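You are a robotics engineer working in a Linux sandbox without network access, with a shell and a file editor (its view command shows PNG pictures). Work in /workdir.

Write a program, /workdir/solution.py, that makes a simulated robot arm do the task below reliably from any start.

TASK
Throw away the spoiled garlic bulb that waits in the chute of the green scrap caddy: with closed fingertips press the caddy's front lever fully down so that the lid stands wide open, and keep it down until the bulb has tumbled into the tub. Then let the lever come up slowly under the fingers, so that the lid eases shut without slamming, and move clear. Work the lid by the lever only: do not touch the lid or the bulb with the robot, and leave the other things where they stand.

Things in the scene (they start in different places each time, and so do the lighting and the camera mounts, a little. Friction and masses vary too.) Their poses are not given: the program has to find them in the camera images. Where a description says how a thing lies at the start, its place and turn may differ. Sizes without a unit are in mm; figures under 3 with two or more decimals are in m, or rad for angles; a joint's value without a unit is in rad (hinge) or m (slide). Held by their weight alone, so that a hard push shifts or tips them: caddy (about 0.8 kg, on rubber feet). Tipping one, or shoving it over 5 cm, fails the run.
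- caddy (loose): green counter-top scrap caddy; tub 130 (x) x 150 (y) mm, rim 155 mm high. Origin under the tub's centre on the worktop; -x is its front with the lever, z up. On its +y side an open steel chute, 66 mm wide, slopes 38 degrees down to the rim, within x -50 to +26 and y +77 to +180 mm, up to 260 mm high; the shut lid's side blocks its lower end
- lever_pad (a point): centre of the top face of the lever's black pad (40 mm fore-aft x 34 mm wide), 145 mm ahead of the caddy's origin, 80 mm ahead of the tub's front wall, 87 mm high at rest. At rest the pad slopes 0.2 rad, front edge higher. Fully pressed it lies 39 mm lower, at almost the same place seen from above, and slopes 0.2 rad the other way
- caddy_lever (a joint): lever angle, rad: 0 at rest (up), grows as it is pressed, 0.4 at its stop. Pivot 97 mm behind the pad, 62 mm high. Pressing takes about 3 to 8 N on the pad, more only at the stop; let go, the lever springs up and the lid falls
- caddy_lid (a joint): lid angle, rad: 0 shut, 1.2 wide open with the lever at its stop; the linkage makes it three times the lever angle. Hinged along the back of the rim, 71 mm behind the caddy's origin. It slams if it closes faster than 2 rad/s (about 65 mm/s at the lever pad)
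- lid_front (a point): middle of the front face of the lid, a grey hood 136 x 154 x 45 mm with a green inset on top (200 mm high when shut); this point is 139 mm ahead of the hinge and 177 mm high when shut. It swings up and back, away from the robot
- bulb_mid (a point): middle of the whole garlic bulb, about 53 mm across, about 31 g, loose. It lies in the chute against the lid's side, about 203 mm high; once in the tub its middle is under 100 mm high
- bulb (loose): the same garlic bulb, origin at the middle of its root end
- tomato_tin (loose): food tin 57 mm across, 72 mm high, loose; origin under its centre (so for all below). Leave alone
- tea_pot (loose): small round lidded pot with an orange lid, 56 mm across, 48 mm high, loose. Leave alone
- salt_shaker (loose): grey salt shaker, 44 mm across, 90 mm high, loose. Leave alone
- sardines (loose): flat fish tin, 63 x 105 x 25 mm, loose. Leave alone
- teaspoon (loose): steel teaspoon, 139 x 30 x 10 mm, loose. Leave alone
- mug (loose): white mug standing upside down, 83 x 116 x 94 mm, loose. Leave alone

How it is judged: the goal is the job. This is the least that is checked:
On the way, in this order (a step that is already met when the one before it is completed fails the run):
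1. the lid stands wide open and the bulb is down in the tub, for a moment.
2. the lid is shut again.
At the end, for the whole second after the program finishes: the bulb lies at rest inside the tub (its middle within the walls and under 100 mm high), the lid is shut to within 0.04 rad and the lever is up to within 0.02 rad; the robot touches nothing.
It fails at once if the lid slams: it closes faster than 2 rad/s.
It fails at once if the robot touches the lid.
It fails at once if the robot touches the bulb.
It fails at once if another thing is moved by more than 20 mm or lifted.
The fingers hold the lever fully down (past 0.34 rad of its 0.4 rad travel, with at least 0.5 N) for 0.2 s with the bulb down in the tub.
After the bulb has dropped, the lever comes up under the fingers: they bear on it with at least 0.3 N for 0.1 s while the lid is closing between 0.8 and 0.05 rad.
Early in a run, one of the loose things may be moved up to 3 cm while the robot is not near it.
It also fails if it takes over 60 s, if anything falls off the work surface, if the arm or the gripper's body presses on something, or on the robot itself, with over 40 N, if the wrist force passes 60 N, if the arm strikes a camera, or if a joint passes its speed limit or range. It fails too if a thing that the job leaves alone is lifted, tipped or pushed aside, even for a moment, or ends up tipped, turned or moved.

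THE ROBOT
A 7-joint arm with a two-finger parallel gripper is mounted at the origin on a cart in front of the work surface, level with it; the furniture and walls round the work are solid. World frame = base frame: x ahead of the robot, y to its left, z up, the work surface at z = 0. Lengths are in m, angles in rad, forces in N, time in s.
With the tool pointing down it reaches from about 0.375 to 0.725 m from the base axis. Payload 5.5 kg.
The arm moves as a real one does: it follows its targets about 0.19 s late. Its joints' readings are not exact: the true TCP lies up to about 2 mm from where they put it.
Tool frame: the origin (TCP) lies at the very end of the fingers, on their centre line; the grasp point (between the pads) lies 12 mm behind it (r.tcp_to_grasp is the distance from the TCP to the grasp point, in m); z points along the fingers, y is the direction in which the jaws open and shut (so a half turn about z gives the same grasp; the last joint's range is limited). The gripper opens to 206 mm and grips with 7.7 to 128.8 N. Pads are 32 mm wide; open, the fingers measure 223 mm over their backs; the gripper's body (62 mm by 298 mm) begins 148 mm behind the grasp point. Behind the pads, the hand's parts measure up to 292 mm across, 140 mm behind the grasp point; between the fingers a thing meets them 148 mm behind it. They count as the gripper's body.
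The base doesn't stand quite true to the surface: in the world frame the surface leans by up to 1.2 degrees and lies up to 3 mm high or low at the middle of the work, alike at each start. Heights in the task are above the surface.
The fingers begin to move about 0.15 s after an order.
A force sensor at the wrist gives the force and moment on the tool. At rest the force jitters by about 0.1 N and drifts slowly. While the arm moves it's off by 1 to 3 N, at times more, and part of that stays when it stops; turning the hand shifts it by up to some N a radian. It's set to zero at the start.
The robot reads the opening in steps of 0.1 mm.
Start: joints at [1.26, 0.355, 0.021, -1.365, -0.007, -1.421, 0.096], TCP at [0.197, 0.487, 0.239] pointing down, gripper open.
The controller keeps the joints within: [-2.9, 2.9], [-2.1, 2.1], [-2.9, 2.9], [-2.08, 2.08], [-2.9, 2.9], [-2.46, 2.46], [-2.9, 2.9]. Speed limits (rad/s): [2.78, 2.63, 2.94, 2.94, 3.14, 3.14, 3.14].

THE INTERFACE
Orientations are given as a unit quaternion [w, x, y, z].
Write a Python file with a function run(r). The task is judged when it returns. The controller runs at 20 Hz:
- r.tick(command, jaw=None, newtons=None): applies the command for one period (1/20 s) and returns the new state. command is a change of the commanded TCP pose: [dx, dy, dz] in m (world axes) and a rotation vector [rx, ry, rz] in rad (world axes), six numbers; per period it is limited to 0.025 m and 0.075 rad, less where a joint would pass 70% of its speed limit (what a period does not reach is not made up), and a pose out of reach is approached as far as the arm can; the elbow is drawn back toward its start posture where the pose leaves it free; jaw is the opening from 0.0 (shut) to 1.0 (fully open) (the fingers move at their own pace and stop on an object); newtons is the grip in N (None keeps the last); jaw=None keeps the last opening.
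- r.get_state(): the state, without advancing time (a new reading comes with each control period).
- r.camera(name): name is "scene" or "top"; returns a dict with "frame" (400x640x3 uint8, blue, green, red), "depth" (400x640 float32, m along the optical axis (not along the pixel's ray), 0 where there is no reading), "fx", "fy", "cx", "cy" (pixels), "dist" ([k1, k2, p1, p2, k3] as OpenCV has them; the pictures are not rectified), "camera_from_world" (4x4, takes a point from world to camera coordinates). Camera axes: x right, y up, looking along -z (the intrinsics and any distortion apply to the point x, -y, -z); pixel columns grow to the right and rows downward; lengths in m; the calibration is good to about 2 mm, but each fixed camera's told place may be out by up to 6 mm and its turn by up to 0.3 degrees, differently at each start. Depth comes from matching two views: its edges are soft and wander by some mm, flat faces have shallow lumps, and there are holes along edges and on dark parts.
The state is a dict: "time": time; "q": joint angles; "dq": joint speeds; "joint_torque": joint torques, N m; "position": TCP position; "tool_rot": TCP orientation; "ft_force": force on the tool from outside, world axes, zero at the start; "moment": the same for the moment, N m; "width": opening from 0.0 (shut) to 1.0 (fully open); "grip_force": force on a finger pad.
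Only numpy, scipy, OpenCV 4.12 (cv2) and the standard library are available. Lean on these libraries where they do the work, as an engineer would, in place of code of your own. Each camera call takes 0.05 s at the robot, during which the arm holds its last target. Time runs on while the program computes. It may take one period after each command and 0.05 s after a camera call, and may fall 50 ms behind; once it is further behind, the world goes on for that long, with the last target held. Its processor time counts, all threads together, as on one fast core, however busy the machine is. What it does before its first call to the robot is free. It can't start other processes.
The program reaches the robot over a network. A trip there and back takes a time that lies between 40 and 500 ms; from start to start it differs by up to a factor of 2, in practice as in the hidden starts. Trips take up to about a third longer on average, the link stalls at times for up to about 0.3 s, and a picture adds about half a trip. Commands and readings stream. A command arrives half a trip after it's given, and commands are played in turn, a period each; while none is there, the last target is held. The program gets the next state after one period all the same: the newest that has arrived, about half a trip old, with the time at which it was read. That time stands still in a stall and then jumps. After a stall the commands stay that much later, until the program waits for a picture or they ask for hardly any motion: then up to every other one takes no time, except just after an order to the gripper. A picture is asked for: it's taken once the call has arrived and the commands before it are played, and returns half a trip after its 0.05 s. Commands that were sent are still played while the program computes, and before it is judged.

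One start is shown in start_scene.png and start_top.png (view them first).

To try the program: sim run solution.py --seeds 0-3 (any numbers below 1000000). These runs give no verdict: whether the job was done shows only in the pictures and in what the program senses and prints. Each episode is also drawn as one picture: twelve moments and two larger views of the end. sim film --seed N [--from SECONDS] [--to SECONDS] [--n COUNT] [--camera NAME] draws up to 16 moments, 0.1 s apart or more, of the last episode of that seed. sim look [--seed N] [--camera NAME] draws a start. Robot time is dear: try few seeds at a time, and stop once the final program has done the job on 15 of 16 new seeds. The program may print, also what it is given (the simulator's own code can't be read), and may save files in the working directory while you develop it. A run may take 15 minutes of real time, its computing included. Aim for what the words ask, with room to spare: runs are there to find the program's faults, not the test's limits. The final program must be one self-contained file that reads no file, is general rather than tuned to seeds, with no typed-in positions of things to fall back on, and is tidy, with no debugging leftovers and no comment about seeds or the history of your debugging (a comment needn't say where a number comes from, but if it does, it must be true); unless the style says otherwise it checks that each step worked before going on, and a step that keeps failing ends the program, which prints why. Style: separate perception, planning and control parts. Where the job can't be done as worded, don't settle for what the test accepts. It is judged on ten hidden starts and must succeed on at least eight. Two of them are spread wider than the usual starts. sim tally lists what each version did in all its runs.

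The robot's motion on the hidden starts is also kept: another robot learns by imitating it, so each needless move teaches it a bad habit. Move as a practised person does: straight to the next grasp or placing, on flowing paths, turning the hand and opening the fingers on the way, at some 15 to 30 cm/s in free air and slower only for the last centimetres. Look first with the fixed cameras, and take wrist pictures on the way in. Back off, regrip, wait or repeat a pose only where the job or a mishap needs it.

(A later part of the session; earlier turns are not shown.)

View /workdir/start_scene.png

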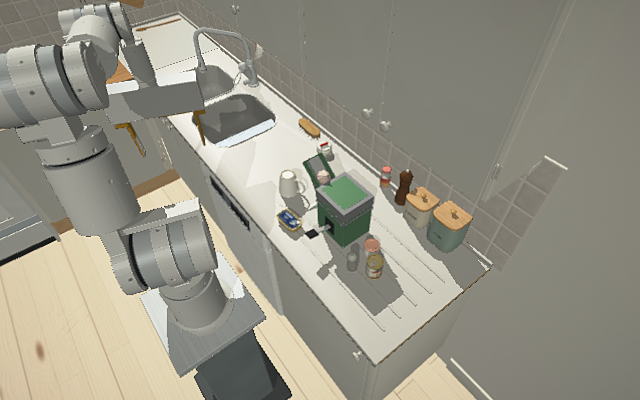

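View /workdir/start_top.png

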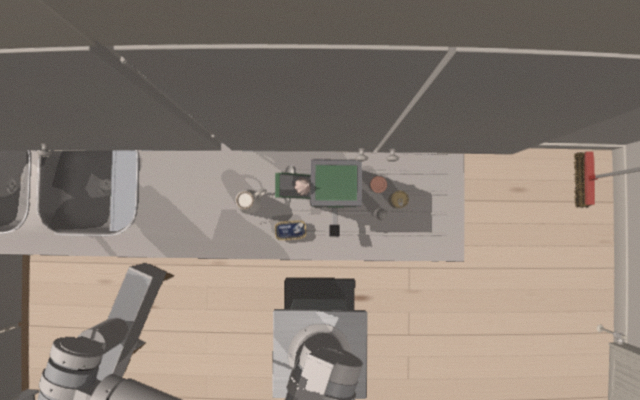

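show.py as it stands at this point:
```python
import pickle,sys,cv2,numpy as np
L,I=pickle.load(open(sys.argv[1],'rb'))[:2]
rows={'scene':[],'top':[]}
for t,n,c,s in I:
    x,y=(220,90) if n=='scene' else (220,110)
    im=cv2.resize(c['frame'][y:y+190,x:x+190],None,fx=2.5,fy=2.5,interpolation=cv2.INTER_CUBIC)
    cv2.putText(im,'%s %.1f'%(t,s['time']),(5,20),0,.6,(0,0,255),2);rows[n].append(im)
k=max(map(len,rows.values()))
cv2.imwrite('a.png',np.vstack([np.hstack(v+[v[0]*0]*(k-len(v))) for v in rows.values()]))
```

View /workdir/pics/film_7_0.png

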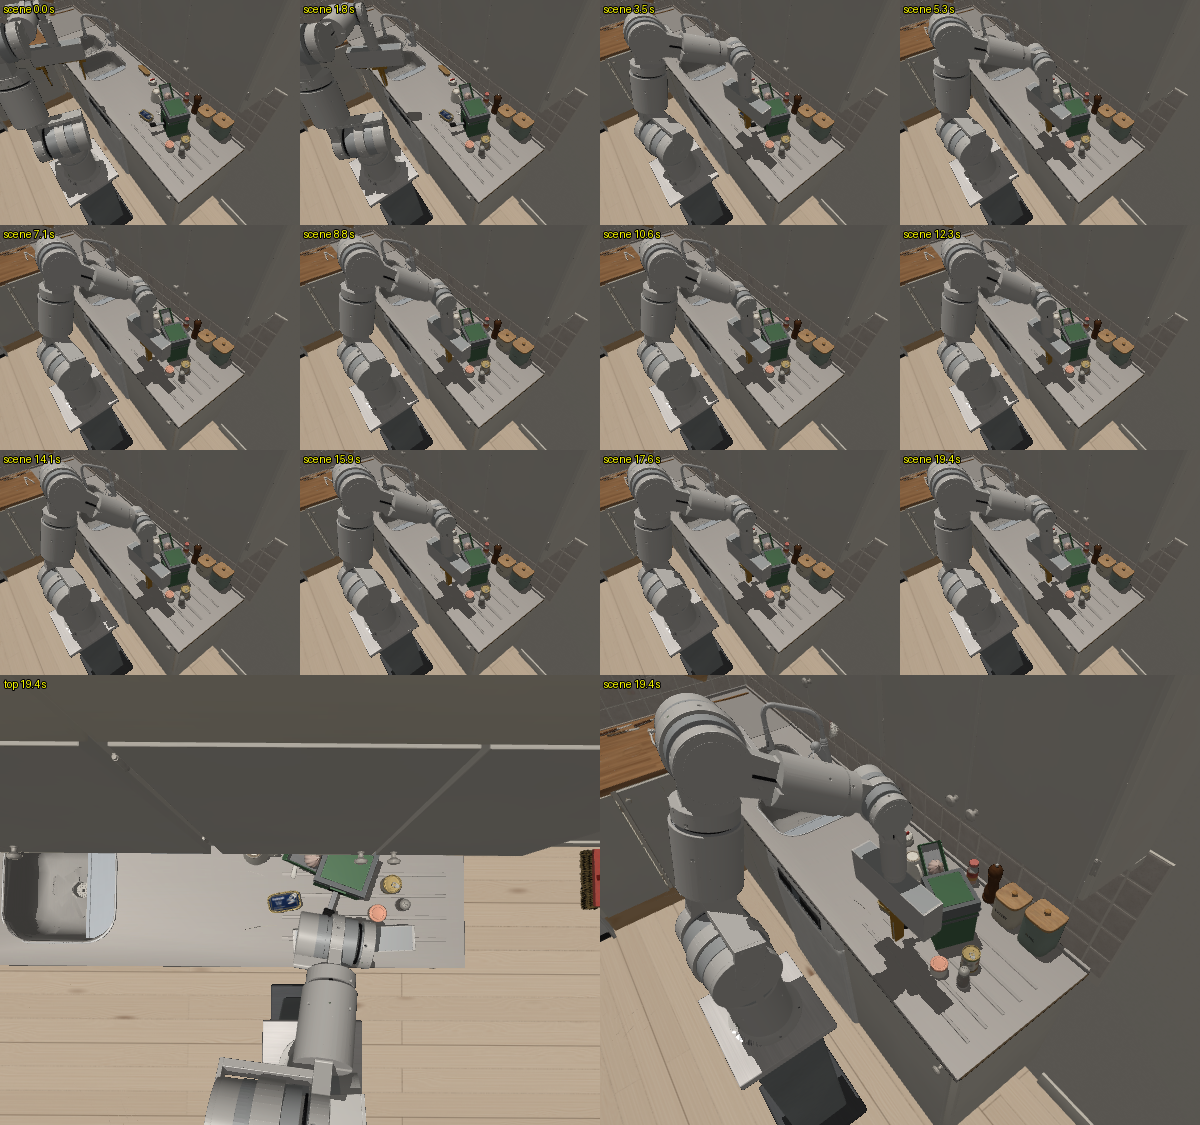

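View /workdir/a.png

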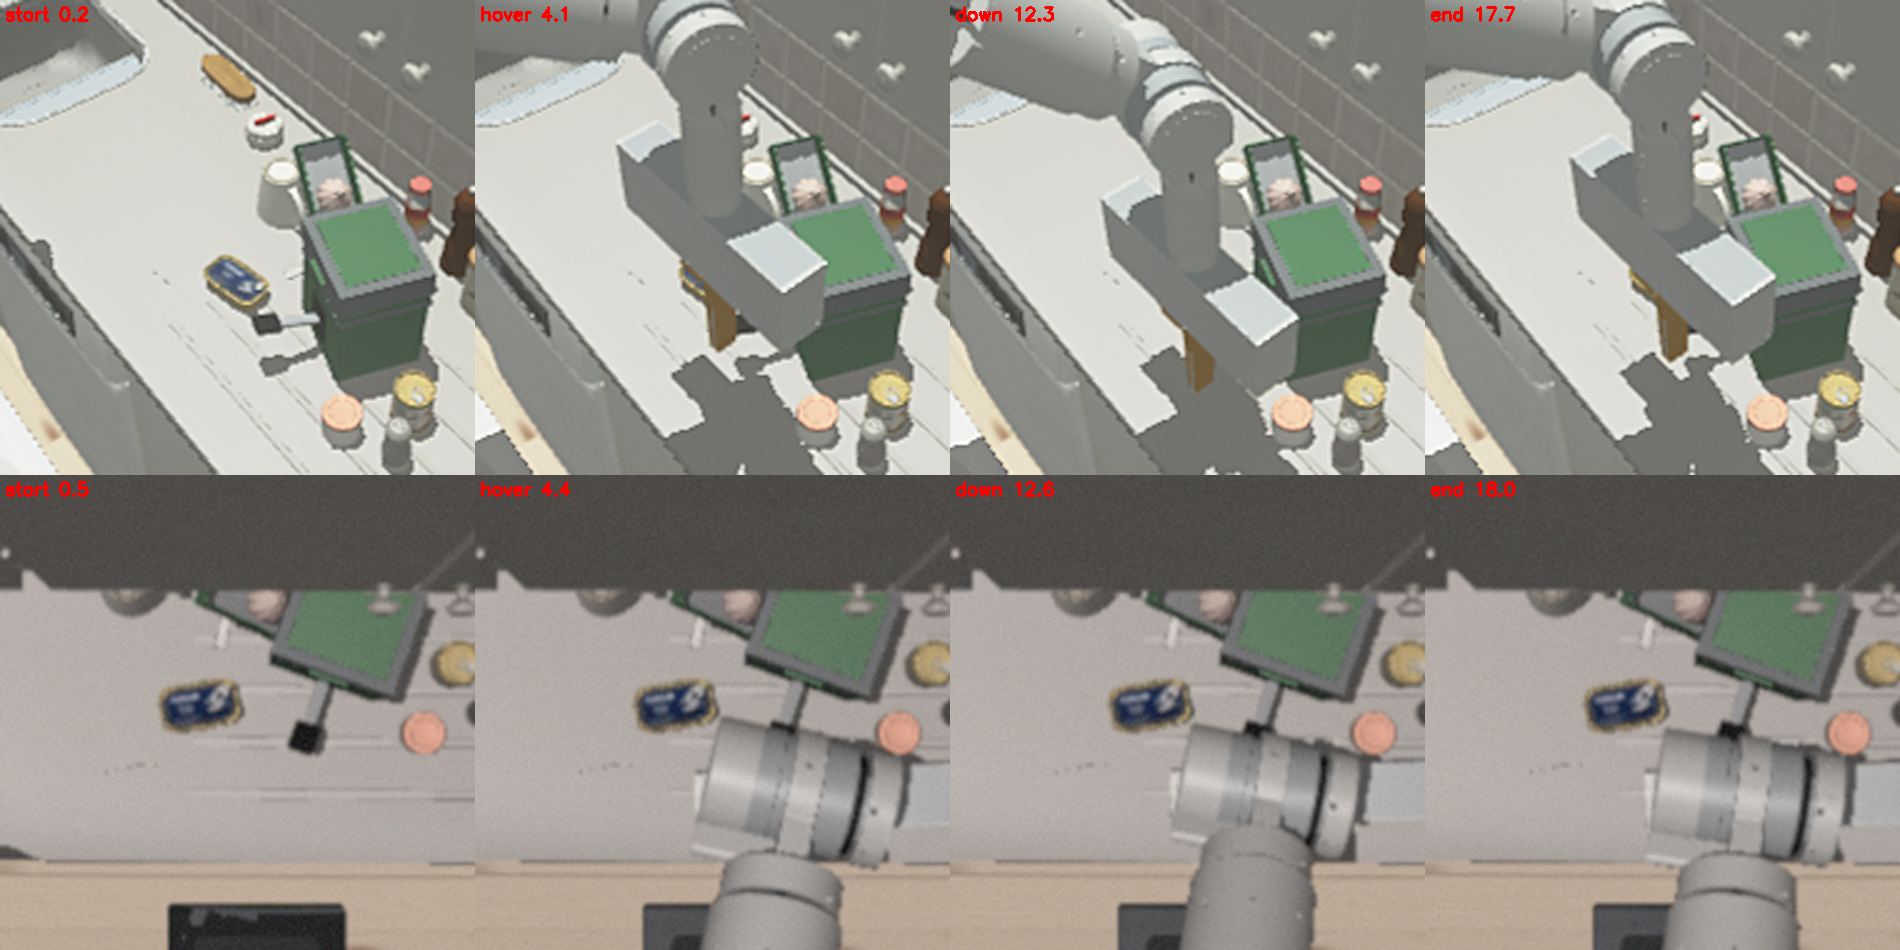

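```bash
cd /workdir; cat > p1.py <<'E'
"""Drop the garlic bulb into the scrap caddy by working the caddy's lever.

Perception finds the caddy in the fixed cameras, planning lays out the hand's paths,
control streams them and presses by feel, and run() ties the steps together.
"""
from collections import deque
from dataclasses import dataclass

import cv2
import numpy as np
from scipy.optimize import least_squares
from scipy.spatial.transform import Rotation

# Caddy geometry (m), in its own frame: -x is the front, z is height above the worktop.
PAD = np.array([-0.145, 0.0, 0.087])
PAD_SIZE = np.array([0.040, 0.034])
PAD_TRAVEL = 0.039
LID_TOP = 0.200
INSET_SIZE = np.array([0.106, 0.124])
CHUTE_FOOT = np.array([-0.012, 0.077, 0.155])
CHUTE_SLOPE = np.radians(38)
BULB = np.array([-0.012, 0.104, 0.203])


class StepFailed(Exception):
    """A step of the job did not work; the message says why."""


# ---------------------------------------------------------------- perception

def turn(yaw):
    return np.array([[np.cos(yaw), -np.sin(yaw)], [np.sin(yaw), np.cos(yaw)]])


@dataclass
class Surface:
    """The worktop's plane, normal . p = offset."""
    normal: np.ndarray
    offset: float

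    @classmethod
    def fit(cls, points):
        """Fit the plane to those points that lie near z = 0 within the arm's reach."""
        reach = np.hypot(points[:, 0], points[:, 1])
        near = points[(np.abs(points[:, 2]) < 0.035) & (points[:, 0] > 0.35) & (reach < 0.8)][::3]
        if len(near) < 300:
            raise StepFailed("the worktop is not in view")
        rows = np.column_stack([near[:, :2], np.ones(len(near))])
        keep = np.ones(len(near), bool)
        for band in (0.015, 0.010, 0.007, 0.007):
            a, b, c = plane = np.linalg.lstsq(rows[keep], near[keep, 2], rcond=None)[0]
            keep = np.abs(rows @ plane - near[:, 2]) < band
        scale = np.linalg.norm([a, b, 1.0])
        return cls(np.array([-a, -b, 1.0]) / scale, c / scale)

    def height(self, points):
        return points @ self.normal - self.offset

    def point(self, xy, height):
        return np.array([*xy, (self.offset + height - self.normal[:2] @ xy) / self.normal[2]])


@dataclass
class Caddy:
    """The caddy's origin and axes in the world frame."""
    origin: np.ndarray
    axes: np.ndarray

    @classmethod
    def under_lid(cls, surface, lid_xy, yaw):
        up = surface.normal
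        left = np.cross(up, [np.cos(yaw), np.sin(yaw), 0.0])
        left /= np.linalg.norm(left)
        origin = surface.point(lid_xy, LID_TOP) - LID_TOP * up
        return cls(origin, np.column_stack([np.cross(left, up), left, up]))

    @property
    def yaw(self):
        return np.arctan2(self.axes[1, 0], self.axes[0, 0])

    @property
    def pad(self):
        return self.to_world(PAD)

    def shifted(self, by):
        return Caddy(self.origin + by, self.axes)

    def to_world(self, local):
        return np.asarray(local) @ self.axes.T + self.origin

    def to_local(self, world):
        return (world - self.origin) @ self.axes


class View:
    """One picture, cropped to the arm's workspace, with a world point for each pixel."""

    WORKSPACE = np.array([[x, y, z] for x in (0.3, 0.9) for y in (-0.5, 0.5) for z in (0.0, 0.3)])

    def __init__(self, shot, earlier=None):
        """An earlier view from the same camera lends its crop, rays and worktop."""
        if earlier is None:
            self._calibrate(shot)
        else:
            self.__dict__.update(earlier.__dict__)
        self.colour = shot["frame"][self.crop]
        self.depth = shot["depth"][self.crop]
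        self.valid = self.depth > 0
        self.points = self.eye + self.rays * self.depth[..., None]
        if earlier is None:
            self.surface = Surface.fit(self.points[self.valid])
        self.height = np.where(self.valid, self.surface.height(self.points), np.nan)

    def _calibrate(self, shot):
        self.matrix = np.array([[shot["fx"], 0, shot["cx"]], [0, shot["fy"], shot["cy"]], [0, 0, 1]])
        self.dist = np.asarray(shot["dist"], float)
        self.extrinsic = np.diag([1, -1, -1]) @ np.asarray(shot["camera_from_world"])[:3]
        self.eye = -self.extrinsic[:, :3].T @ self.extrinsic[:, 3]
        self.corner = np.zeros(2, int)
        box, _ = self.project(self.WORKSPACE)
        self.corner = np.maximum(box.min(axis=0), 0).astype(int)
        end = np.minimum(box.max(axis=0), shot["depth"].shape[::-1]).astype(int)
        self.crop = np.s_[self.corner[1]:end[1], self.corner[0]:end[0]]
        pixels = np.dstack(np.mgrid[self.crop][::-1]).astype(float)
        flat = cv2.undistortPoints(pixels.reshape(-1, 1, 2), self.matrix, self.dist)
        self.rays = np.dstack([flat.reshape(pixels.shape), np.ones(pixels.shape[:2])]) @ self.extrinsic[:, :3]

    def project(self, world):
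        """Pixels (column, row within the crop) and depths of world points."""
        seen = world.reshape(-1, 3) @ self.extrinsic[:, :3].T + self.extrinsic[:, 3]
        pixels, _ = cv2.projectPoints(seen, np.zeros(3), np.zeros(3), self.matrix, self.dist)
        shape = world.shape[:-1]
        return pixels.reshape(*shape, 2) - self.corner, seen[:, 2].reshape(shape)

    def on_level(self, rays, height):
        """Where rays meet the plane at this height above the worktop."""
        along = (height - self.surface.height(self.eye)) / (rays @ self.surface.normal)
        return self.eye + rays * along[..., None]


def sample(image, pixels, how=cv2.INTER_LINEAR):
    """The image's values at a 2-D array of pixels."""
    return cv2.remap(image.astype(np.float32), pixels.astype(np.float32), None, how,
                     borderMode=cv2.BORDER_REPLICATE)


def inset_outline(view):
    """World xy of the outline of the shut lid's green inset, without the parts that are hidden."""
    blue, green, red = cv2.split(view.colour.astype(np.float32))
    greenness = (green - (red + blue) / 2) / (green + 10)
    level = np.abs(view.height - LID_TOP) < 0.015
    seed = cv2.morphologyEx(((greenness > 0.08) & (level | ~view.valid)).astype(np.uint8),
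                            cv2.MORPH_OPEN, np.ones((3, 3)))
    count, labels = cv2.connectedComponents(seed)
    areas = np.bincount(labels[level], minlength=count)[1:]
    if count < 2 or areas.max() < 60:
        return None
    inset = labels == 1 + areas.argmax()
    around = cv2.dilate(inset.astype(np.uint8), np.ones((5, 5)))
    zoom = 4
    fine = cv2.resize(greenness * around, None, fx=zoom, fy=zoom) > np.median(greenness[inset]) / 2
    contours, _ = cv2.findContours(fine.astype(np.uint8), cv2.RETR_EXTERNAL, cv2.CHAIN_APPROX_NONE)
    pixels = (max(contours, key=cv2.contourArea)[::2] + 0.5) / zoom - 0.5
    in_front = cv2.dilate((view.height > LID_TOP + 0.035).astype(np.uint8), np.ones((7, 7)))
    pixels = pixels[sample(in_front, pixels, cv2.INTER_NEAREST)[:, 0] == 0]
    if len(pixels) < 40:
        return None
    return view.on_level(sample(view.rays, pixels)[:, 0], LID_TOP)[:, :2]


def fit_inset(outline, centre, yaw):
    """Fit the inset's rectangle from a guess; returns centre, yaw and the share of outline that fits."""
    def misfit(pose):
        return (np.abs((outline - pose[:2]) @ turn(pose[2])) - INSET_SIZE / 2).max(axis=1)

    fit = least_squares(misfit, [*centre, yaw], loss="soft_l1", f_scale=0.002, x_scale=[1, 1, 15])
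    return fit.x[:2], fit.x[2], np.mean(np.abs(fit.fun) < 0.004)


def find_pad(view, caddy):
    """Centre of the black pad at rest, searched around where this caddy pose puts it, or None."""
    cell = 0.002
    steps = np.arange(-28, 29) * cell
    grid = caddy.to_world(PAD + np.stack(np.meshgrid(steps, steps, [-0.002], indexing="ij"), -1)[:, :, 0])
    pixels, _ = view.project(grid)
    brightness = sample(view.colour.max(axis=2), pixels)
    elsewhere = sample(np.abs(view.height - PAD[2]) > 0.045, pixels) > 0.5
    box = np.round(PAD_SIZE / cell).astype(int)
    shade = cv2.blur(np.where(elsewhere, 255, brightness), tuple(box[::-1]))
    darkest = np.unravel_index(shade.argmin(), shade.shape)
    black = np.percentile(brightness, 3)
    dark = cv2.morphologyEx(((brightness < 1.4 * black + 15) & ~elsewhere).astype(np.uint8),
                            cv2.MORPH_OPEN, np.ones((5, 5)))
    _, labels = cv2.connectedComponents(dark)
    pad = labels == labels[darkest]
    if black > 70 or not dark[darkest] or not 0.5 < pad.sum() / box.prod() < 1.6:
        return None
    return grid[pad].mean(axis=0) + 0.002 * caddy.axes[:, 2]


def find_caddy(view):
    """The caddy's pose from its lid and pad, in full view, or None."""
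    outline = inset_outline(view)
    if outline is None:
        return None
    centre, _, angle = cv2.minAreaRect(outline.astype(np.float32))
    for quarter in range(4):
        yaw = np.radians(angle + 90 * quarter)
        lid, yaw, share = fit_inset(outline, centre, yaw)
        caddy = Caddy.under_lid(view.surface, lid, yaw)
        if share > 0.7 and find_pad(view, caddy) is not None:
            return caddy
    return None


def track_caddy(view, before):
    """The caddy's pose near an earlier one, from what shows of its shut lid, or None."""
    outline = inset_outline(view)
    if outline is None:
        return None
    lid, yaw, share = fit_inset(outline, before.to_world([0, 0, LID_TOP])[:2], before.yaw)
    sides = np.abs((outline - lid) @ turn(yaw)) > INSET_SIZE / 2 - 0.004
    if share < 0.7 or sides.sum(axis=0).min() < 10:
        return None
    return Caddy.under_lid(view.surface, lid, yaw)


def bulb_in_chute(view, caddy):
    """True or False, or None if this view doesn't show the foot of the chute."""
    x, y, z = (caddy.to_local(view.points[view.valid]) - CHUTE_FOOT).T
    above_floor = z * np.cos(CHUTE_SLOPE) - y * np.sin(CHUTE_SLOPE)
    inside = (np.abs(x) < 0.020) & (y > 0.008) & (y < 0.07) & (above_floor > 0.025) & (above_floor < 0.06)
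    return inside.sum()
E
cat > t1.py <<'E'
from p1 import *
import pickle,glob,time
np.set_printoptions(precision=1,suppress=True,linewidth=160)
for f in sorted(glob.glob('data/c*.pkl')):
    d=pickle.load(open(f,'rb'));t=time.process_time()
    S=View(d['scene']);T=View(d['top']);t1=time.process_time();c=find_caddy(S);t2=time.process_time()
    o=inset_outline(S);lid=c.to_world([0,0,.2])[:2];l=np.abs((o-lid)@turn(c.yaw));k=(l-INSET_SIZE/2).argmax(1)
    ct=track_caddy(T,c);pt=find_pad(T,c)
    print(f,'%.3f %.3f'%(t1-t,t2-t1),c.origin*1e3,'%.1f'%np.degrees(c.yaw),'size',np.array([np.median(l[k==i,i]) for i in(0,1)])*2e3,'pad_s',c.to_local(find_pad(S,c))*1e3,'pad_t',c.to_local(pt)*1e3,ct and (round(np.degrees(ct.yaw),1),ct.to_local(pt)*1e3),bulb_in_chute(S,c),bulb_in_chute(T,ct or c))
L,I=pickle.load(open('data/e1.pkl','rb'));S=View(I[0][2]);c=find_caddy(S)
for t,n,sh,s in I:
    if n=='scene': k=track_caddy(View(sh,S),c);print(t,k.pad*1e3,np.degrees(k.yaw))
E
OMP_NUM_THREADS=1 python3 t1.py
```

```text
data/c0_506.pkl 0.035 0.028 [569.9 -76.4  -2.6] 3.2 size [105.3 122.5] pad_s [-144.9   -1.3   87. ] pad_t [-143.6   -3.8   87. ] (np.float64(3.5), array([-143.9,    1.6,   84.7])) 70 126
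data/c1_7318.pkl 0.028 0.036 [590.7 187.7  -2.6] 18.4 size [106.  123.8] pad_s [-145.2   -0.6   87. ] pad_t [-148.2   11.9   87. ] (np.float64(18.1), array([-146.2,    1.4,   96.5])) 51 117
Traceback (most recent call last):
  File "/workdir/t1.py", line 9, in <module>
    print(f,'%.3f %.3f'%(t1-t,t2-t1),c.origin*1e3,'%.1f'%np.degrees(c.yaw),'size',np.array([np.median(l[k==i,i]) for i in(0,1)])*2e3,'pad_s',c.to_local(find_pad(S,c))*1e3,'pad_t',c.to_local(pt)*1e3,ct and (round(np.degrees(ct.yaw),1),ct.to_local(pt)*1e3),bulb_in_chute(S,c),bulb_in_chute(T,ct or c))
                                                                                                                                                                                   ~~~~~~~~~~^^^^
  File "/workdir/p1.py", line 92, in to_local
    return (world - self.origin) @ self.axes
            ~~~~~~^~~~~~~~~~~~~
TypeError: unsupported operand type(s) for -: 'NoneType' and 'float'
```

```bash
cd /workdir; python3 - <<'E'
import re
s=open('p1.py').read()
s=s.replace('''    cell = 0.002
''','''    caddy = caddy.seen_in(view)
    cell = 0.002
''')
s=s.replace('''    def to_world(self''','''    def seen_in(self, view):
        """The same pose, stood on the worktop as this view measures it."""
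        return self.shifted(-view.surface.height(self.origin) * view.surface.normal)

    def to_world(self''')
s=s.replace("    if black > 70","    if DBG: print(black,pad.sum()/box.prod());cv2.imwrite('b.png',cv2.resize(np.hstack([brightness,elsewhere*255,shade,dark*255]).astype(np.uint8),None,fx=6,fy=6,interpolation=0))\n    if black > 70")
open('p1.py','w').write(s+'\nDBG=0\n')
E
python3 - <<'E'
import p1,pickle,glob
from p1 import *
d=pickle.load(open(glob.glob('data/c2*')[0],'rb'));S=View(d['scene']);T=View(d['top']);c=find_caddy(S);p1.DBG=1
print(find_pad(S,c),find_pad(T,c))
E
```

View /workdir/b.png

```text
67.24234 0.8176470588235294
75.80699 9.555882352941177
[ 0.8045269  -0.10603883  0.08303185] None
```

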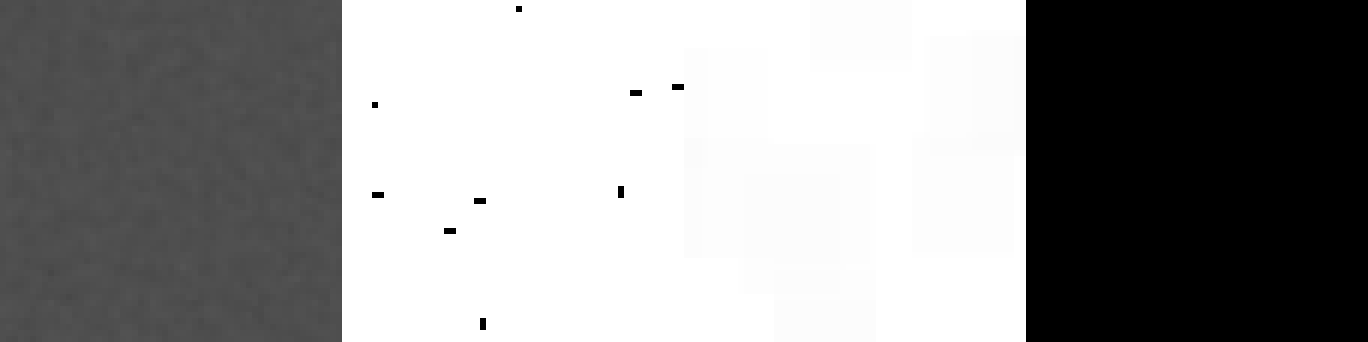

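```bash
cd /workdir; python3 - <<'E'
s=open('p1.py').read()
s='\n'.join(l for l in s.split('\n') if 'DBG' not in l)
a=s.index('    for quarter in');b=s.index('def track_caddy')
s=s[:a]+'''    for facing_robot in (angle % 90, angle % 90 - 90):
        lid, yaw, share = fit_inset(outline, centre, np.radians(facing_robot))
        caddy = Caddy.under_lid(view.surface, lid, yaw)
        pad = find_pad(view, caddy) if share > 0.7 else None
        if pad is not None and np.linalg.norm(pad - caddy.pad) < 0.015:
            return caddy
    return None


'''+s[b:]
s=s.replace('[0.106, 0.124]','[0.106, 0.123]')
open('p1.py','w').write(s)
E
OMP_NUM_THREADS=1 python3 t1.py
```

```text
data/c0_506.pkl 0.027 0.017 [569.9 -76.4  -2.6] 3.4 size [105.2 122.5] pad_s [-144.9   -1.    87. ] pad_t [-143.8   -3.6   89. ] (np.float64(3.5), array([-144.1,    1.5,   86.7])) 70 126
data/c1_7318.pkl 0.027 0.016 [590.7 187.7  -2.6] 18.3 size [106.  123.8] pad_s [-145.2   -0.6   87. ] pad_t [-147.6   12.    77.4] (np.float64(18.1), array([-145.6,    1.7,   86.9])) 51 118
Traceback (most recent call last):
  File "/workdir/t1.py", line 7, in <module>
    o=inset_outline(S);lid=c.to_world([0,0,.2])[:2];l=np.abs((o-lid)@turn(c.yaw));k=(l-INSET_SIZE/2).argmax(1)
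                           ^^^^^^^^^^
AttributeError: 'NoneType' object has no attribute 'to_world'
```

```bash
cd /workdir; python3 - <<'E'
import p1,pickle,glob
from p1 import *
d=pickle.load(open(glob.glob('data/c2*')[0],'rb'));S=View(d['scene'])
o=inset_outline(S);ce,sz,a=cv2.minAreaRect(o.astype(np.float32));print(ce,sz,a)
for f in (a%90,a%90-90):
    l,y,sh=fit_inset(o,ce,np.radians(f));c=Caddy.under_lid(S.surface,l,y);print(l,y,sh,find_pad(S,c),c.pad)
steps = np.arange(-28, 29) * .002
grid = c.to_world(PAD + np.stack(np.meshgrid(steps, steps, [-0.002], indexing="ij"), -1)[:, :, 0])
px,_=S.project(grid);b=sample(S.colour.max(axis=2),px);print(np.percentile(b,[.5,1,3,8]));print(b[16:42,16:42].astype(int))
E
```

```text
(0.6265060901641846, -0.08895601332187653) (0.1256902664899826, 0.10822595655918121) 70.6069564819336
[ 0.6264817  -0.08937549] 1.4099284208497318 0.30414746543778803 None [ 0.60087626 -0.23300606  0.08793015]
[ 0.62643111 -0.08903318] -0.3389906761388774 1.0 None [ 0.48731321 -0.04129862  0.0894919 ]
[65.00046875 67.1365625  73.48625    92.23007813]
[[221 222 222 223 225 226 227 224 223 226 230 228 222 219 222 227 229 229
  228 227 228 220 213 200 174 150]
 [222 223 222 221 220 221 225 220 215 212 213 213 210 208 208 210 215 221
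  226 228 223 200 187 171 151 134]
 [224 224 216 214 208 202 194 186 182 185 188 177 167 166 175 184 192 197
  196 199 192 172 150 140 125 121]
 [226 219 203 189 169 157 151 139 131 124 126 124 121 119 122 130 137 149
  155 157 152 137 127 121 110 112]
 [228 210 189 161 124  99  99  92  89  80  69  74  79  87  90  87  80  84
   95 103 110 110 112 113 111 113]
 [226 203 176 143 106  82  69  58  65  70  70  67  65  65  69  73  73  69
   64  64  79  92 104 111 112 113]
 [220 199 173 132  91  75  67  64  68  71  73  75  73  72  71  72  72  71
   69  74  82  92 101 112 112 113]
 [218 203 171 130  93  78  65  68  74  76  76  77  77  77  77  77  76  74
   74  82  93  99 106 112 112 112]
 [224 218 179 133  98  77  64  70  76  77  77  78  78  78  78  78  77  75
   75  80  88 110 117 111 111 111]
 [228 223 180 136 103  74  65  72  77  77  78  78  79  79  78  78  76  74
   73  74  95 131 157 150 142 125]
 [233 218 176 134  98  64  66  72  77  78  79  79  79  79  78  77  75  73
   67  64 108 157 189 191 190 160]
 [234 205 166 126  90  59  66  74  77  79  79  79  78  78  77  76  75  72
   65  64 126 195 215 218 210 178]
 [232 195 157 118  78  61  68  74  76  79  78  78  77  76  75  75  74  70
   65  82 142 203 222 238 222 182]
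 [218 182 145 106  70  65  70  74  77  78  77  76  76  75  75  74  73  69
   64  99 149 195 216 235 216 188]
 [206 173 136  97  64  68  71  75  77  78  77  76  76  75  75  75  72  68
   66 108 156 189 214 228 219 202]
 [198 165 127  87  67  68  71  74  77  78  78  77  77  76  76  76  71  66
   77 117 157 186 216 227 224 211]
 [189 158 122  82  71  69  70  73  76  77  77  77  77  77  77  76  70  64
   86 120 156 190 221 226 231 221]
 [184 150 111  77  71  67  70  74  76  76  77  77  77  76  75  73  69  65
   91 120 156 192 220 220 223 213]
 [188 148 104  76  68  64  69  74  75  75  74  74  74  73  72  69  65  70
   92 119 152 189 207 211 213 211]
 [201 160 117  90  71  62  65  69  71  71  72  69  68  67  66  68  64  71
   90 116 154 187 195 202 208 211]
 [207 176 140 107  81  79  80  77  69  68  73  75  79  73  64  74  77  94
  106 125 156 188 200 208 210 215]
 [222 204 173 136 104 100 102 110 113 107  97  88 109 118 116 113 112 127
  147 163 185 199 209 219 218 219]
 [223 217 196 169 141 125 120 140 158 157 147 147 154 167 171 170 169 178
  185 195 216 215 217 220 220 219]
 [226 227 209 186 158 138 144 170 188 186 184 190 200 202 202 203 207 217
  216 215 220 219 220 219 219 218]
 [223 221 211 200 165 133 150 182 204 211 209 207 211 218 223 224 220 222
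  221 222 221 219 218 218 218 218]
 [219 213 204 184 152 127 156 186 200 208 213 213 214 216 221 222 222 221
  220 219 219 218 218 218 218 218]]
```

```bash
cd /workdir; python3 - <<'E'
s=open('p1.py').read()
a=s.index('    black = np.perc');b=s.index('def track_caddy')
s=s[:a]+'''    window = np.zeros(shade.shape, np.uint8)
    window[darkest] = 1
    window = cv2.dilate(window, np.ones(box + 6)) > 0
    black, bright = np.percentile(brightness[window], 20), np.percentile(brightness, 80)
    dark = window & ~elsewhere & (brightness < black + 0.25 * (bright - black))
    pad = cv2.morphologyEx(dark.astype(np.uint8), cv2.MORPH_OPEN, np.ones((5, 5))) > 0
    if black > 0.6 * bright or not 0.5 < pad.sum() / box.prod() < 1.5:
        return None
    return grid[pad].mean(axis=0) + 0.002 * caddy.axes[:, 2]


def find_caddy(view):
    """The caddy's pose from its shut lid in full view, its front toward the robot, or None."""
    outline = inset_outline(view)
    if outline is None:
        return None
    centre, _, angle = cv2.minAreaRect(outline.astype(np.float32))
    fits = [fit_inset(outline, centre, np.radians(angle % 90 - quarter)) for quarter in (0, 90)]
    lid, yaw, share = max(fits, key=lambda fit: fit[2])
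    return Caddy.under_lid(view.surface, lid, yaw) if share > 0.7 else None


'''+s[b:]
open('p1.py','w').write(s)
E
OMP_NUM_THREADS=1 python3 t1.py
cat > exp2.py <<'E'

import pickle
def run(r):
    L=[];I=[]
    s=r.get_state();cmd=s['position'].copy();R=Rotation.from_quat(np.roll(s['tool_rot'],-1))
    def go(p,Rn=None,tag=''):
        nonlocal cmd,R,s
        rv=np.zeros(3) if Rn is None else (Rn*R.inv()).as_rotvec()
        s=r.tick(np.r_[p-cmd,rv],jaw=0.);cmd=p.copy();R=R if Rn is None else Rn
        L.append((tag,cmd.copy(),s))
    def pic(t):
        for n in('scene','top'): I.append((t,n,r.camera(n),r.get_state()))
    pic('start');S=View(I[0][2]);T=View(I[1][2]);c=find_caddy(S);bias=(find_pad(T,c)-c.pad)/2
    pad=c.pad+bias;yaw=c.yaw;print(pad,yaw,bias)
    Rg=Rotation.from_euler('z',yaw)*Rotation.from_euler('x',np.pi);R0=R;p0=cmd.copy();h=pad+[0,0,.025]
    dr=(Rg*R0.inv()).as_rotvec()
    for i in range(1,66):
        t=i/65;u=t**3*(10-15*t+6*t*t)
        c1=np.array([.35,.3,.24]);c2=h+[0,0.05,.07]
        go((1-u)**3*p0+3*u*(1-u)**2*c1+3*u*u*(1-u)*c2+u**3*h,Rotation.from_rotvec(dr*u)*R0,'fly')
    pic('hover');c2=track_caddy(View(I[2][2],S),c);print('moved',c2.pad-c.pad,c2.yaw-c.yaw)
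    assert np.linalg.norm(c2.pad-c.pad)<.006
    for i in range(10): go(cmd+[0,0,-.0012],tag='desc')
    f0=np.mean([l[2]['ft_force'][2] for l in L[-5:]])
    while cmd[2]>pad[2]-.026: go(cmd+[0,0,-.001],tag='press')
    while cmd[2]>pad[2]-.044 and s['ft_force'][2]-f0<10: go(cmd+[0,0,-.0003],tag='press2')
    for i in range(10): go(cmd,tag='hold')
    pic('down')
    while cmd[2]<pad[2]+.02: go(cmd+[0,0,.001],tag='up')
    for i in range(6): go(cmd,tag='hold')
    pic('end')
    pickle.dump((L,I),open('/workdir/data/e2.pkl','wb'))
E
cat p1.py exp2.py > e.py; sim run e.py --seeds 0;  python3 show.py data/e2.pkl; python3 - <<'E'
import pickle,numpy as np
np.set_printoptions(precision=1,suppress=True,linewidth=160)
L,I=pickle.load(open('/workdir/data/e2.pkl','rb'))
for i,(t,c,s) in enumerate(L):
    if t!='fly' and (i%2==0 or t=='press2'): print(t,'%.2f %.1f'%(s['time'],c[2]*1000),s['position']*1000,s['ft_force'],np.round(s['moment'],2)*1000)
E
```

View /workdir/a.png

```text
data/c0_506.pkl 0.029 0.028 [569.9 -76.4  -2.6] 3.4 size [105.2 122.5] pad_s [-144.8   -1.2   87. ] pad_t [-143.5   -4.    89. ] (np.float64(3.5), array([-143.8,    1.2,   86.7])) 70 126
data/c1_7318.pkl 0.026 0.013 [590.7 187.7  -2.6] 18.3 size [106.  123.8] pad_s [-144.7   -0.4   87. ] pad_t [-148.    12.5   77.4] (np.float64(18.1), array([-146. ,    2.2,   86.9])) 51 118
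data/c2_6656.pkl 0.023 0.011 [622.2 -89.9  -0.2] -19.4 size [106.3 123.7] pad_s [-145.4   -1.    87. ] pad_t [-139.1    1.1   88.8] (np.float64(-19.7), array([-144. ,   -1.4,   87.6])) 59 84
data/c3_4790.pkl 0.023 0.009 [580.3 -68.   -4.9] -16.1 size [106.4 123.5] pad_s [-144.8   -1.4   87. ] pad_t [-136.7   -4.7   96.4] (np.float64(-16.4), array([-143.6,   -0.3,   87. ])) 64 115
data/c4_9946.pkl 0.023 0.009 [602.3 -89.1  -2.2] -16.6 size [105.5 123.4] pad_s [-145.2   -0.7   87. ] pad_t [-145.4    1.5   77.7] (np.float64(-17.3), array([-146.2,   -0.5,   87.6])) 62 131
data/c5_7037.pkl 0.024 0.008 [577.   87.6  -8.6] -8.1 size [106.3 123.7] pad_s [-144.9   -1.5   87. ] pad_t [-145.1   -0.4   84.8] (np.float64(-8.9), array([-143.7,    0.7,   87.2])) 47 126
start [487.2 -41.4  89.6] -19.43153490008281
hover [487.3 -41.5  89.6] -19.40011523448278
down [487.2 -41.4  89.6] -19.451200935528504
end [487.5 -41.4  89.6] -19.48480940060271
seed 0: ran (16.59 s)
  peaks (forces smoothed over 0.04 s; joint_speed as a share of its limit): {'wrist_N': 13.37, 'joint_speed': 0.27}
  printed:
    [ 0.49025896 -0.04189965  0.09030868] -0.3391442366691815 [ 0.0030248  -0.00046343  0.00067197]
    moved [-1.51600535e-04 -2.41613177e-04  4.11913692e-06] 0.001640882205773575
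seed 0 drawn, picture: /workdir/pics/film_8_0.png
1 run
desc 4.52 112.9 [490.5 -41.6 115.7] [ 1.4 -2.3 -0.4] [-90. -10. -30.]
desc 4.61 110.5 [490.4 -41.4 115.6] [ 1.4 -2.  -0.3] [-60. -30. -20.]
desc 4.70 108.1 [490.4 -41.2 115.5] [ 1.2 -2.   0. ] [-40. -20. -20.]
desc 4.82 105.7 [490.9 -41.6 114.3] [ 1.6 -2.3 -0. ] [-60. -40. -20.]
desc 4.91 103.3 [490.6 -41.4 112.4] [ 1.7 -2.1 -0.1] [-40. -30. -20.]
press 5.02 101.3 [490.2 -41.4 109.8] [ 1.4 -2.2 -0.3] [-50. -20. -20.]
press 5.11 99.3 [490.2 -41.5 107.7] [ 1.2 -2.2 -0.2] [-50. -30. -20.]
press 5.22 97.3 [490.4 -41.6 105.3] [ 1.6 -2.5  0.2] [-50. -40. -30.]
press 5.32 95.3 [490.3 -41.6 103.1] [ 1.7 -2.1 -0.5] [-50. -50. -10.]
press 5.42 93.3 [490.4 -41.5 101. ] [ 1.4 -2.  -0.2] [-70. -40. -30.]
press 5.52 91.3 [490.5 -41.6  99.1] [ 1.4 -2.4  0.2] [-60. -40. -20.]
press 5.62 89.3 [490.5 -41.5  97.1] [ 1.3 -2.   0.1] [-50. -30. -30.]
press 5.72 87.3 [490.5 -41.5  95. ] [ 1.8 -2.4 -0. ] [-60. -50. -20.]
press 5.81 85.3 [490.5 -41.5  93.3] [ 1.6 -1.9 -0.1] [-50. -40. -30.]
press 5.92 83.3 [490.7 -41.5  91.3] [ 1.7 -2.3  0.1] [-60. -30. -30.]
press 6.01 81.3 [490.7 -41.5  89.6] [ 1.6 -1.8  0. ] [-50. -40. -20.]
press 6.12 79.3 [490.6 -41.5  87.7] [-0.6 -1.   5.2] [240. 700. -40.]
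press 6.21 77.3 [490.4 -41.4  86.1] [-1.6 -1.3  4.7] [220. 960. -30.]
press 6.32 75.3 [490.4 -41.3  84.2] [-2.  -1.2  5.1] [ 230. 1080.  -40.]
press 6.42 73.3 [490.6 -41.4  82.6] [-2.3 -1.3  4.9] [ 180. 1140.  -30.]
press 6.51 71.3 [490.8 -41.4  81.1] [-2.5 -1.6  5.1] [ 160. 1150.  -30.]
press 6.61 69.3 [491.  -41.3  79.6] [-2.6 -1.5  5.4] [ 130. 1220.  -40.]
press 6.72 67.3 [491.1 -41.3  77.4] [-2.1 -1.3  4.9] [ 180. 1180.  -30.]
press 6.82 65.3 [491.1 -41.4  75.1] [-2.5 -1.1  4.7] [ 240. 1210.  -30.]
press2 6.91 64.0 [490.9 -41.4  72.5] [-2.4 -0.6  4.6] [ 320. 1100.  -50.]
press2 6.96 63.7 [490.8 -41.3  71.1] [-2.4 -0.7  4.5] [ 390. 1150.  -50.]
press2 7.02 63.4 [490.6 -41.3  69.6] [-2.5 -0.4  3.9] [ 450. 1140.  -30.]
press2 7.06 63.1 [490.6 -41.3  68.6] [-2.1 -0.5  3.9] [ 450. 1040.  -50.]
press2 7.11 62.8 [490.5 -41.3  67.3] [-2.2  0.   4.1] [ 510. 1100.  -50.]
press2 7.16 62.5 [490.5 -41.4  66.4] [-1.8  0.2  4.2] [ 560. 1040.  -50.]
press2 7.22 62.2 [490.4 -41.3  65.3] [-1.7  0.5  3.5] [630. 950. -40.]
press2 7.27 61.9 [490.3 -41.4  64.7] [-1.8  0.5  3.5] [610. 960. -50.]
press2 7.32 61.6 [490.4 -41.3  64.3] [-2.   0.5  4.1] [ 700. 1090.  -60.]
press2 7.36 61.3 [490.4 -41.4  64. ] [-2.3  0.5  4.5] [ 720. 1100.  -40.]
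press2 7.42 61.0 [490.4 -41.4  63.6] [-2.5  0.1  4.6] [ 580. 1120.  -40.]
press2 7.45 60.7 [490.4 -41.5  63.4] [-2.2  0.1  4.6] [ 570. 1070.  -50.]
press2 7.52 60.4 [490.4 -41.5  62.9] [-2.   0.2  4.6] [ 580. 1050.  -50.]
press2 7.57 60.1 [490.4 -41.6  62.5] [-1.9  0.3  4.6] [ 590. 1030.  -50.]
press2 7.61 59.8 [490.4 -41.5  62.3] [-1.8  0.3  4.3] [580. 990. -40.]
press2 7.66 59.5 [490.4 -41.6  61.9] [-1.8  0.3  4.3] [580. 960. -30.]
press2 7.72 59.2 [490.4 -41.5  61.5] [-1.6  0.3  4.3] [570. 950. -40.]
press2 7.77 58.9 [490.4 -41.5  61.2] [-1.6  0.3  4.2] [570. 910. -20.]
press2 7.81 58.6 [490.4 -41.5  60.9] [-1.4  0.3  4.1] [550. 890. -50.]
press2 7.87 58.3 [490.4 -41.5  60.6] [-1.4  0.2  4.3] [570. 870. -30.]
press2 7.91 58.0 [490.4 -41.6  60.3] [-0.1 -0.8  3.6] [240. 410. -30.]
press2 7.97 57.7 [490.6 -41.7  60. ] [-1.  -0.3  3.6] [450. 710. -30.]
press2 8.01 57.4 [490.5 -41.7  59.7] [-0.8 -0.5  4.5] [390. 610. -30.]
press2 8.06 57.1 [490.5 -41.7  59.4] [-0.5 -0.5  3.9] [340. 600. -30.]
press2 8.12 56.8 [490.5 -41.6  59. ] [-0.4 -0.6  4. ] [320. 510. -20.]
press2 8.16 56.5 [490.5 -41.6  58.8] [-0.3 -0.8  4. ] [290. 490. -30.]
press2 8.22 56.2 [490.5 -41.7  58.5] [-0.3 -0.9  4.1] [260. 440. -30.]
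press2 8.27 55.9 [490.5 -41.7  58.2] [-0.1 -1.   4. ] [220. 420. -30.]
press2 8.32 55.6 [490.5 -41.6  57.9] [-0.1 -1.1  4. ] [200. 400. -30.]
press2 8.37 55.3 [490.5 -41.6  57.6] [-0.  -1.5  3.9] [180. 350. -30.]
press2 8.42 55.0 [490.5 -41.7  57.3] [-0.  -1.4  4. ] [140. 350. -30.]
press2 8.47 54.7 [490.5 -41.6  57. ] [ 0.  -1.5  3.8] [100. 320. -40.]
press2 8.52 54.4 [490.5 -41.7  56.8] [ 0.2 -1.5  3.8] [ 90. 290. -30.]
press2 8.57 54.1 [490.5 -41.7  56.5] [ 0.4 -1.6  3.7] [ 60. 280. -30.]
press2 8.62 53.8 [490.5 -41.6  56.3] [ 0.3 -2.   3.6] [ 30. 280. -30.]
press2 8.67 53.5 [490.5 -41.6  56. ] [ 0.3 -2.   3.5] [ -0. 270. -30.]
press2 8.72 53.2 [490.5 -41.7  55.8] [ 0.4 -2.   3.7] [-50. 260. -40.]
press2 8.77 52.9 [490.6 -41.6  55.5] [ 0.5 -2.1  3.5] [-60. 250. -50.]
press2 8.81 52.6 [490.5 -41.7  55.3] [ 0.4 -2.1  3.4] [-90. 260. -40.]
press2 8.86 52.3 [490.5 -41.6  55. ] [ 0.3 -2.2  3.4] [-120.  270.  -30.]
press2 8.91 52.0 [490.6 -41.7  54.8] [ 0.3 -2.4  3.5] [-160.  290.  -30.]
press2 8.97 51.7 [490.5 -41.6  54.5] [ 0.1 -2.7  3.7] [-200.  290.  -50.]
press2 9.02 51.4 [490.5 -41.7  54.2] [ 0.  -2.7  3.5] [-220.  320.  -40.]
press2 9.07 51.1 [490.6 -41.6  54.1] [-0.1 -3.   3.3] [-260.  340.  -60.]
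press2 9.12 50.8 [490.7 -41.7  53.8] [-0.2 -3.1  3.3] [-320.  370.  -50.]
press2 9.17 50.5 [490.6 -41.6  53.6] [-0.2 -3.   3.3] [-330.  410.  -50.]
press2 9.21 50.2 [490.7 -41.6  53.4] [-0.4 -3.3  3.2] [-370.  430.  -50.]
press2 9.27 49.9 [490.7 -41.6  53.2] [-0.3 -3.2  3.5] [-390.  480.  -60.]
press2 9.32 49.6 [490.7 -41.6  52.9] [-0.5 -3.3  3.3] [-410.  510.  -50.]
press2 9.36 49.3 [490.8 -41.6  52.7] [-0.5 -3.2  3.2] [-450.  550.  -70.]
press2 9.42 49.0 [490.8 -41.6  52.5] [-0.8 -3.5  3.2] [-480.  610.  -70.]
press2 9.45 48.7 [490.7 -41.6  52.3] [-0.9 -3.5  3.5] [-510.  620.  -80.]
press2 9.45 48.4 [490.7 -41.6  52.3] [-0.9 -3.5  3.5] [-510.  620.  -80.]
press2 9.57 48.1 [490.8 -41.6  51.3] [ 0.  -3.9  3. ] [-600.  400.  -60.]
press2 9.61 47.8 [490.9 -41.6  50.9] [ 0.4 -4.1  3.1] [-610.  300.  -60.]
press2 9.67 47.5 [490.9 -41.6  50.4] [ 0.5 -4.4  3. ] [-660.  180.  -60.]
press2 9.72 47.2 [490.8 -41.6  50. ] [ 0.8 -4.5  2.8] [-690.   80.  -60.]
press2 9.76 46.9 [490.9 -41.6  49.8] [ 1.  -4.5  4.3] [-710.   80.  -70.]
press2 9.81 46.6 [490.9 -41.7  49.5] [ 0.6 -4.2  6.9] [-640.  130.  -70.]
press2 9.86 46.3 [490.8 -41.7  49.3] [-0.6 -3.6  7.5] [-480.  470.  -60.]
hold 9.91 46.3 [490.6 -41.6  49. ] [-1.  -3.4  7.6] [-450.  590.  -50.]
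hold 10.02 46.3 [490.3 -41.5  48.3] [-2.4 -2.8  8.5] [-260.  920.  -60.]
hold 10.12 46.3 [490.  -41.3  47.6] [-2.9 -2.   9.3] [ -80. 1220.  -60.]
hold 10.21 46.3 [489.7 -41.2  47.1] [-3.8 -1.5  9.5] [  40. 1390.  -60.]
hold 10.32 46.3 [489.5 -41.2  46.8] [-3.9 -1.6  9.8] [  90. 1460.  -60.]
up 11.07 47.3 [489.1 -41.1  46.1] [-4.5 -0.8 10.4] [ 280. 1600.  -50.]
up 11.17 49.3 [489.1 -41.1  46.1] [-4.5 -0.8 10.4] [ 270. 1610.  -50.]
up 11.27 51.3 [489.  -41.   46.1] [-4.4 -0.8 10.4] [ 270. 1610.  -40.]
up 11.38 53.3 [489.1 -41.1  46.1] [-4.8 -0.9 10.6] [ 290. 1700.  -40.]
up 11.47 55.3 [489.2 -41.1  46.1] [-5.5 -0.2 11.1] [ 450. 1930.  -50.]
up 11.57 57.3 [489.  -41.2  46.1] [-2.   0.4  9.2] [640. 890. -20.]
up 11.67 59.3 [488.7 -41.2  47. ] [ 3.8 -1.7  3.6] [  70. -790.    0.]
up 11.77 61.3 [488.4 -41.5  49.4] [ 3.5 -2.8  3.1] [-210. -750.  -20.]
up 11.87 63.3 [488.5 -41.5  53.1] [ 1.1 -2.2 -0.2] [-40. -30. -20.]
up 11.97 65.3 [489.2 -41.5  56.9] [ 1.5 -2.3 -0.1] [-40.   0. -20.]
up 12.07 67.3 [489.5 -41.5  59.7] [-3.4 -1.   5. ] [ 190. 1420.  -70.]
up 12.18 69.3 [489.7 -41.5  62. ] [-2.9 -1.4  3.8] [ 140. 1260.  -60.]
up 12.27 71.3 [489.9 -41.5  63.9] [-3.8 -1.1  4.5] [ 140. 1380.  -60.]
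up 12.37 73.3 [490.3 -41.5  66. ] [-2.2 -1.5  3.5] [  60. 1090.  -30.]
up 12.47 75.3 [490.6 -41.6  68.3] [-1.8 -1.8  3.8] [-10. 990. -40.]
up 12.57 77.3 [490.8 -41.6  70.4] [-0.8 -1.9  3.7] [-90. 760. -30.]
up 12.68 79.3 [490.9 -41.7  72.5] [ 0.1 -2.7  3.6] [-220.  430.  -30.]
up 12.77 81.3 [491.2 -41.7  74.4] [ 1.2 -2.8  3.6] [-290.  130.  -10.]
up 12.88 83.3 [491.1 -41.6  76.6] [ 1.  -2.6  3.9] [-200.  170.  -10.]
up 12.97 85.3 [490.7 -41.5  78.3] [ 0.6 -2.2  4.4] [  0. 360. -30.]
up 13.07 87.3 [490.4 -41.3  80.3] [ 0.4 -1.3  4.4] [170. 470. -30.]
up 13.18 89.3 [490.4 -41.4  82.3] [ 0.1 -1.   4.6] [240. 450. -30.]
up 13.27 91.3 [490.7 -41.4  84.2] [ 3.3 -2.6  1.3] [-240. -650.  -10.]
up 13.38 93.3 [491.3 -41.6  86.6] [ 3.7 -2.7  1.5] [-270. -680.  -10.]
up 13.47 95.3 [491.  -41.6  88.5] [ 2.9 -2.5  1.1] [-170. -420.  -20.]
up 13.57 97.3 [490.  -41.4  90.2] [ 1.3 -2.1 -0.4] [-60. -10. -20.]
up 13.67 99.3 [489.9 -41.4  92. ] [ 1.6 -2.2 -0.2] [-60. -40. -30.]
up 13.76 101.3 [490.2 -41.5  93.9] [ 1.7 -2.1 -0.2] [-60. -50. -30.]
up 13.88 103.3 [490.4 -41.5  96.4] [ 1.3 -1.8  0. ] [-50. -50. -30.]
up 13.97 105.3 [490.5 -41.5  98.4] [ 1.  -2.   0.5] [-50. -20. -20.]
up 14.07 107.3 [490.4 -41.5 100.4] [ 1.5 -1.9  0. ] [-50. -40. -30.]
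up 14.17 109.3 [490.4 -41.5 102.2] [ 1.5 -1.9  0. ] [-40. -30. -30.]
up 14.28 111.3 [490.4 -41.5 104.4] [ 1.4 -2.2 -0.2] [-60. -40. -20.]
hold 14.37 111.3 [490.4 -41.5 106.2] [ 1.4 -2.1 -0.1] [-50. -30. -10.]
hold 14.47 111.3 [490.5 -41.5 108.4] [ 1.6 -2.2 -0.1] [-50. -30. -20.]
hold 14.57 111.3 [490.5 -41.5 110.3] [ 1.4 -2.3  0.1] [-60. -30. -20.]
```

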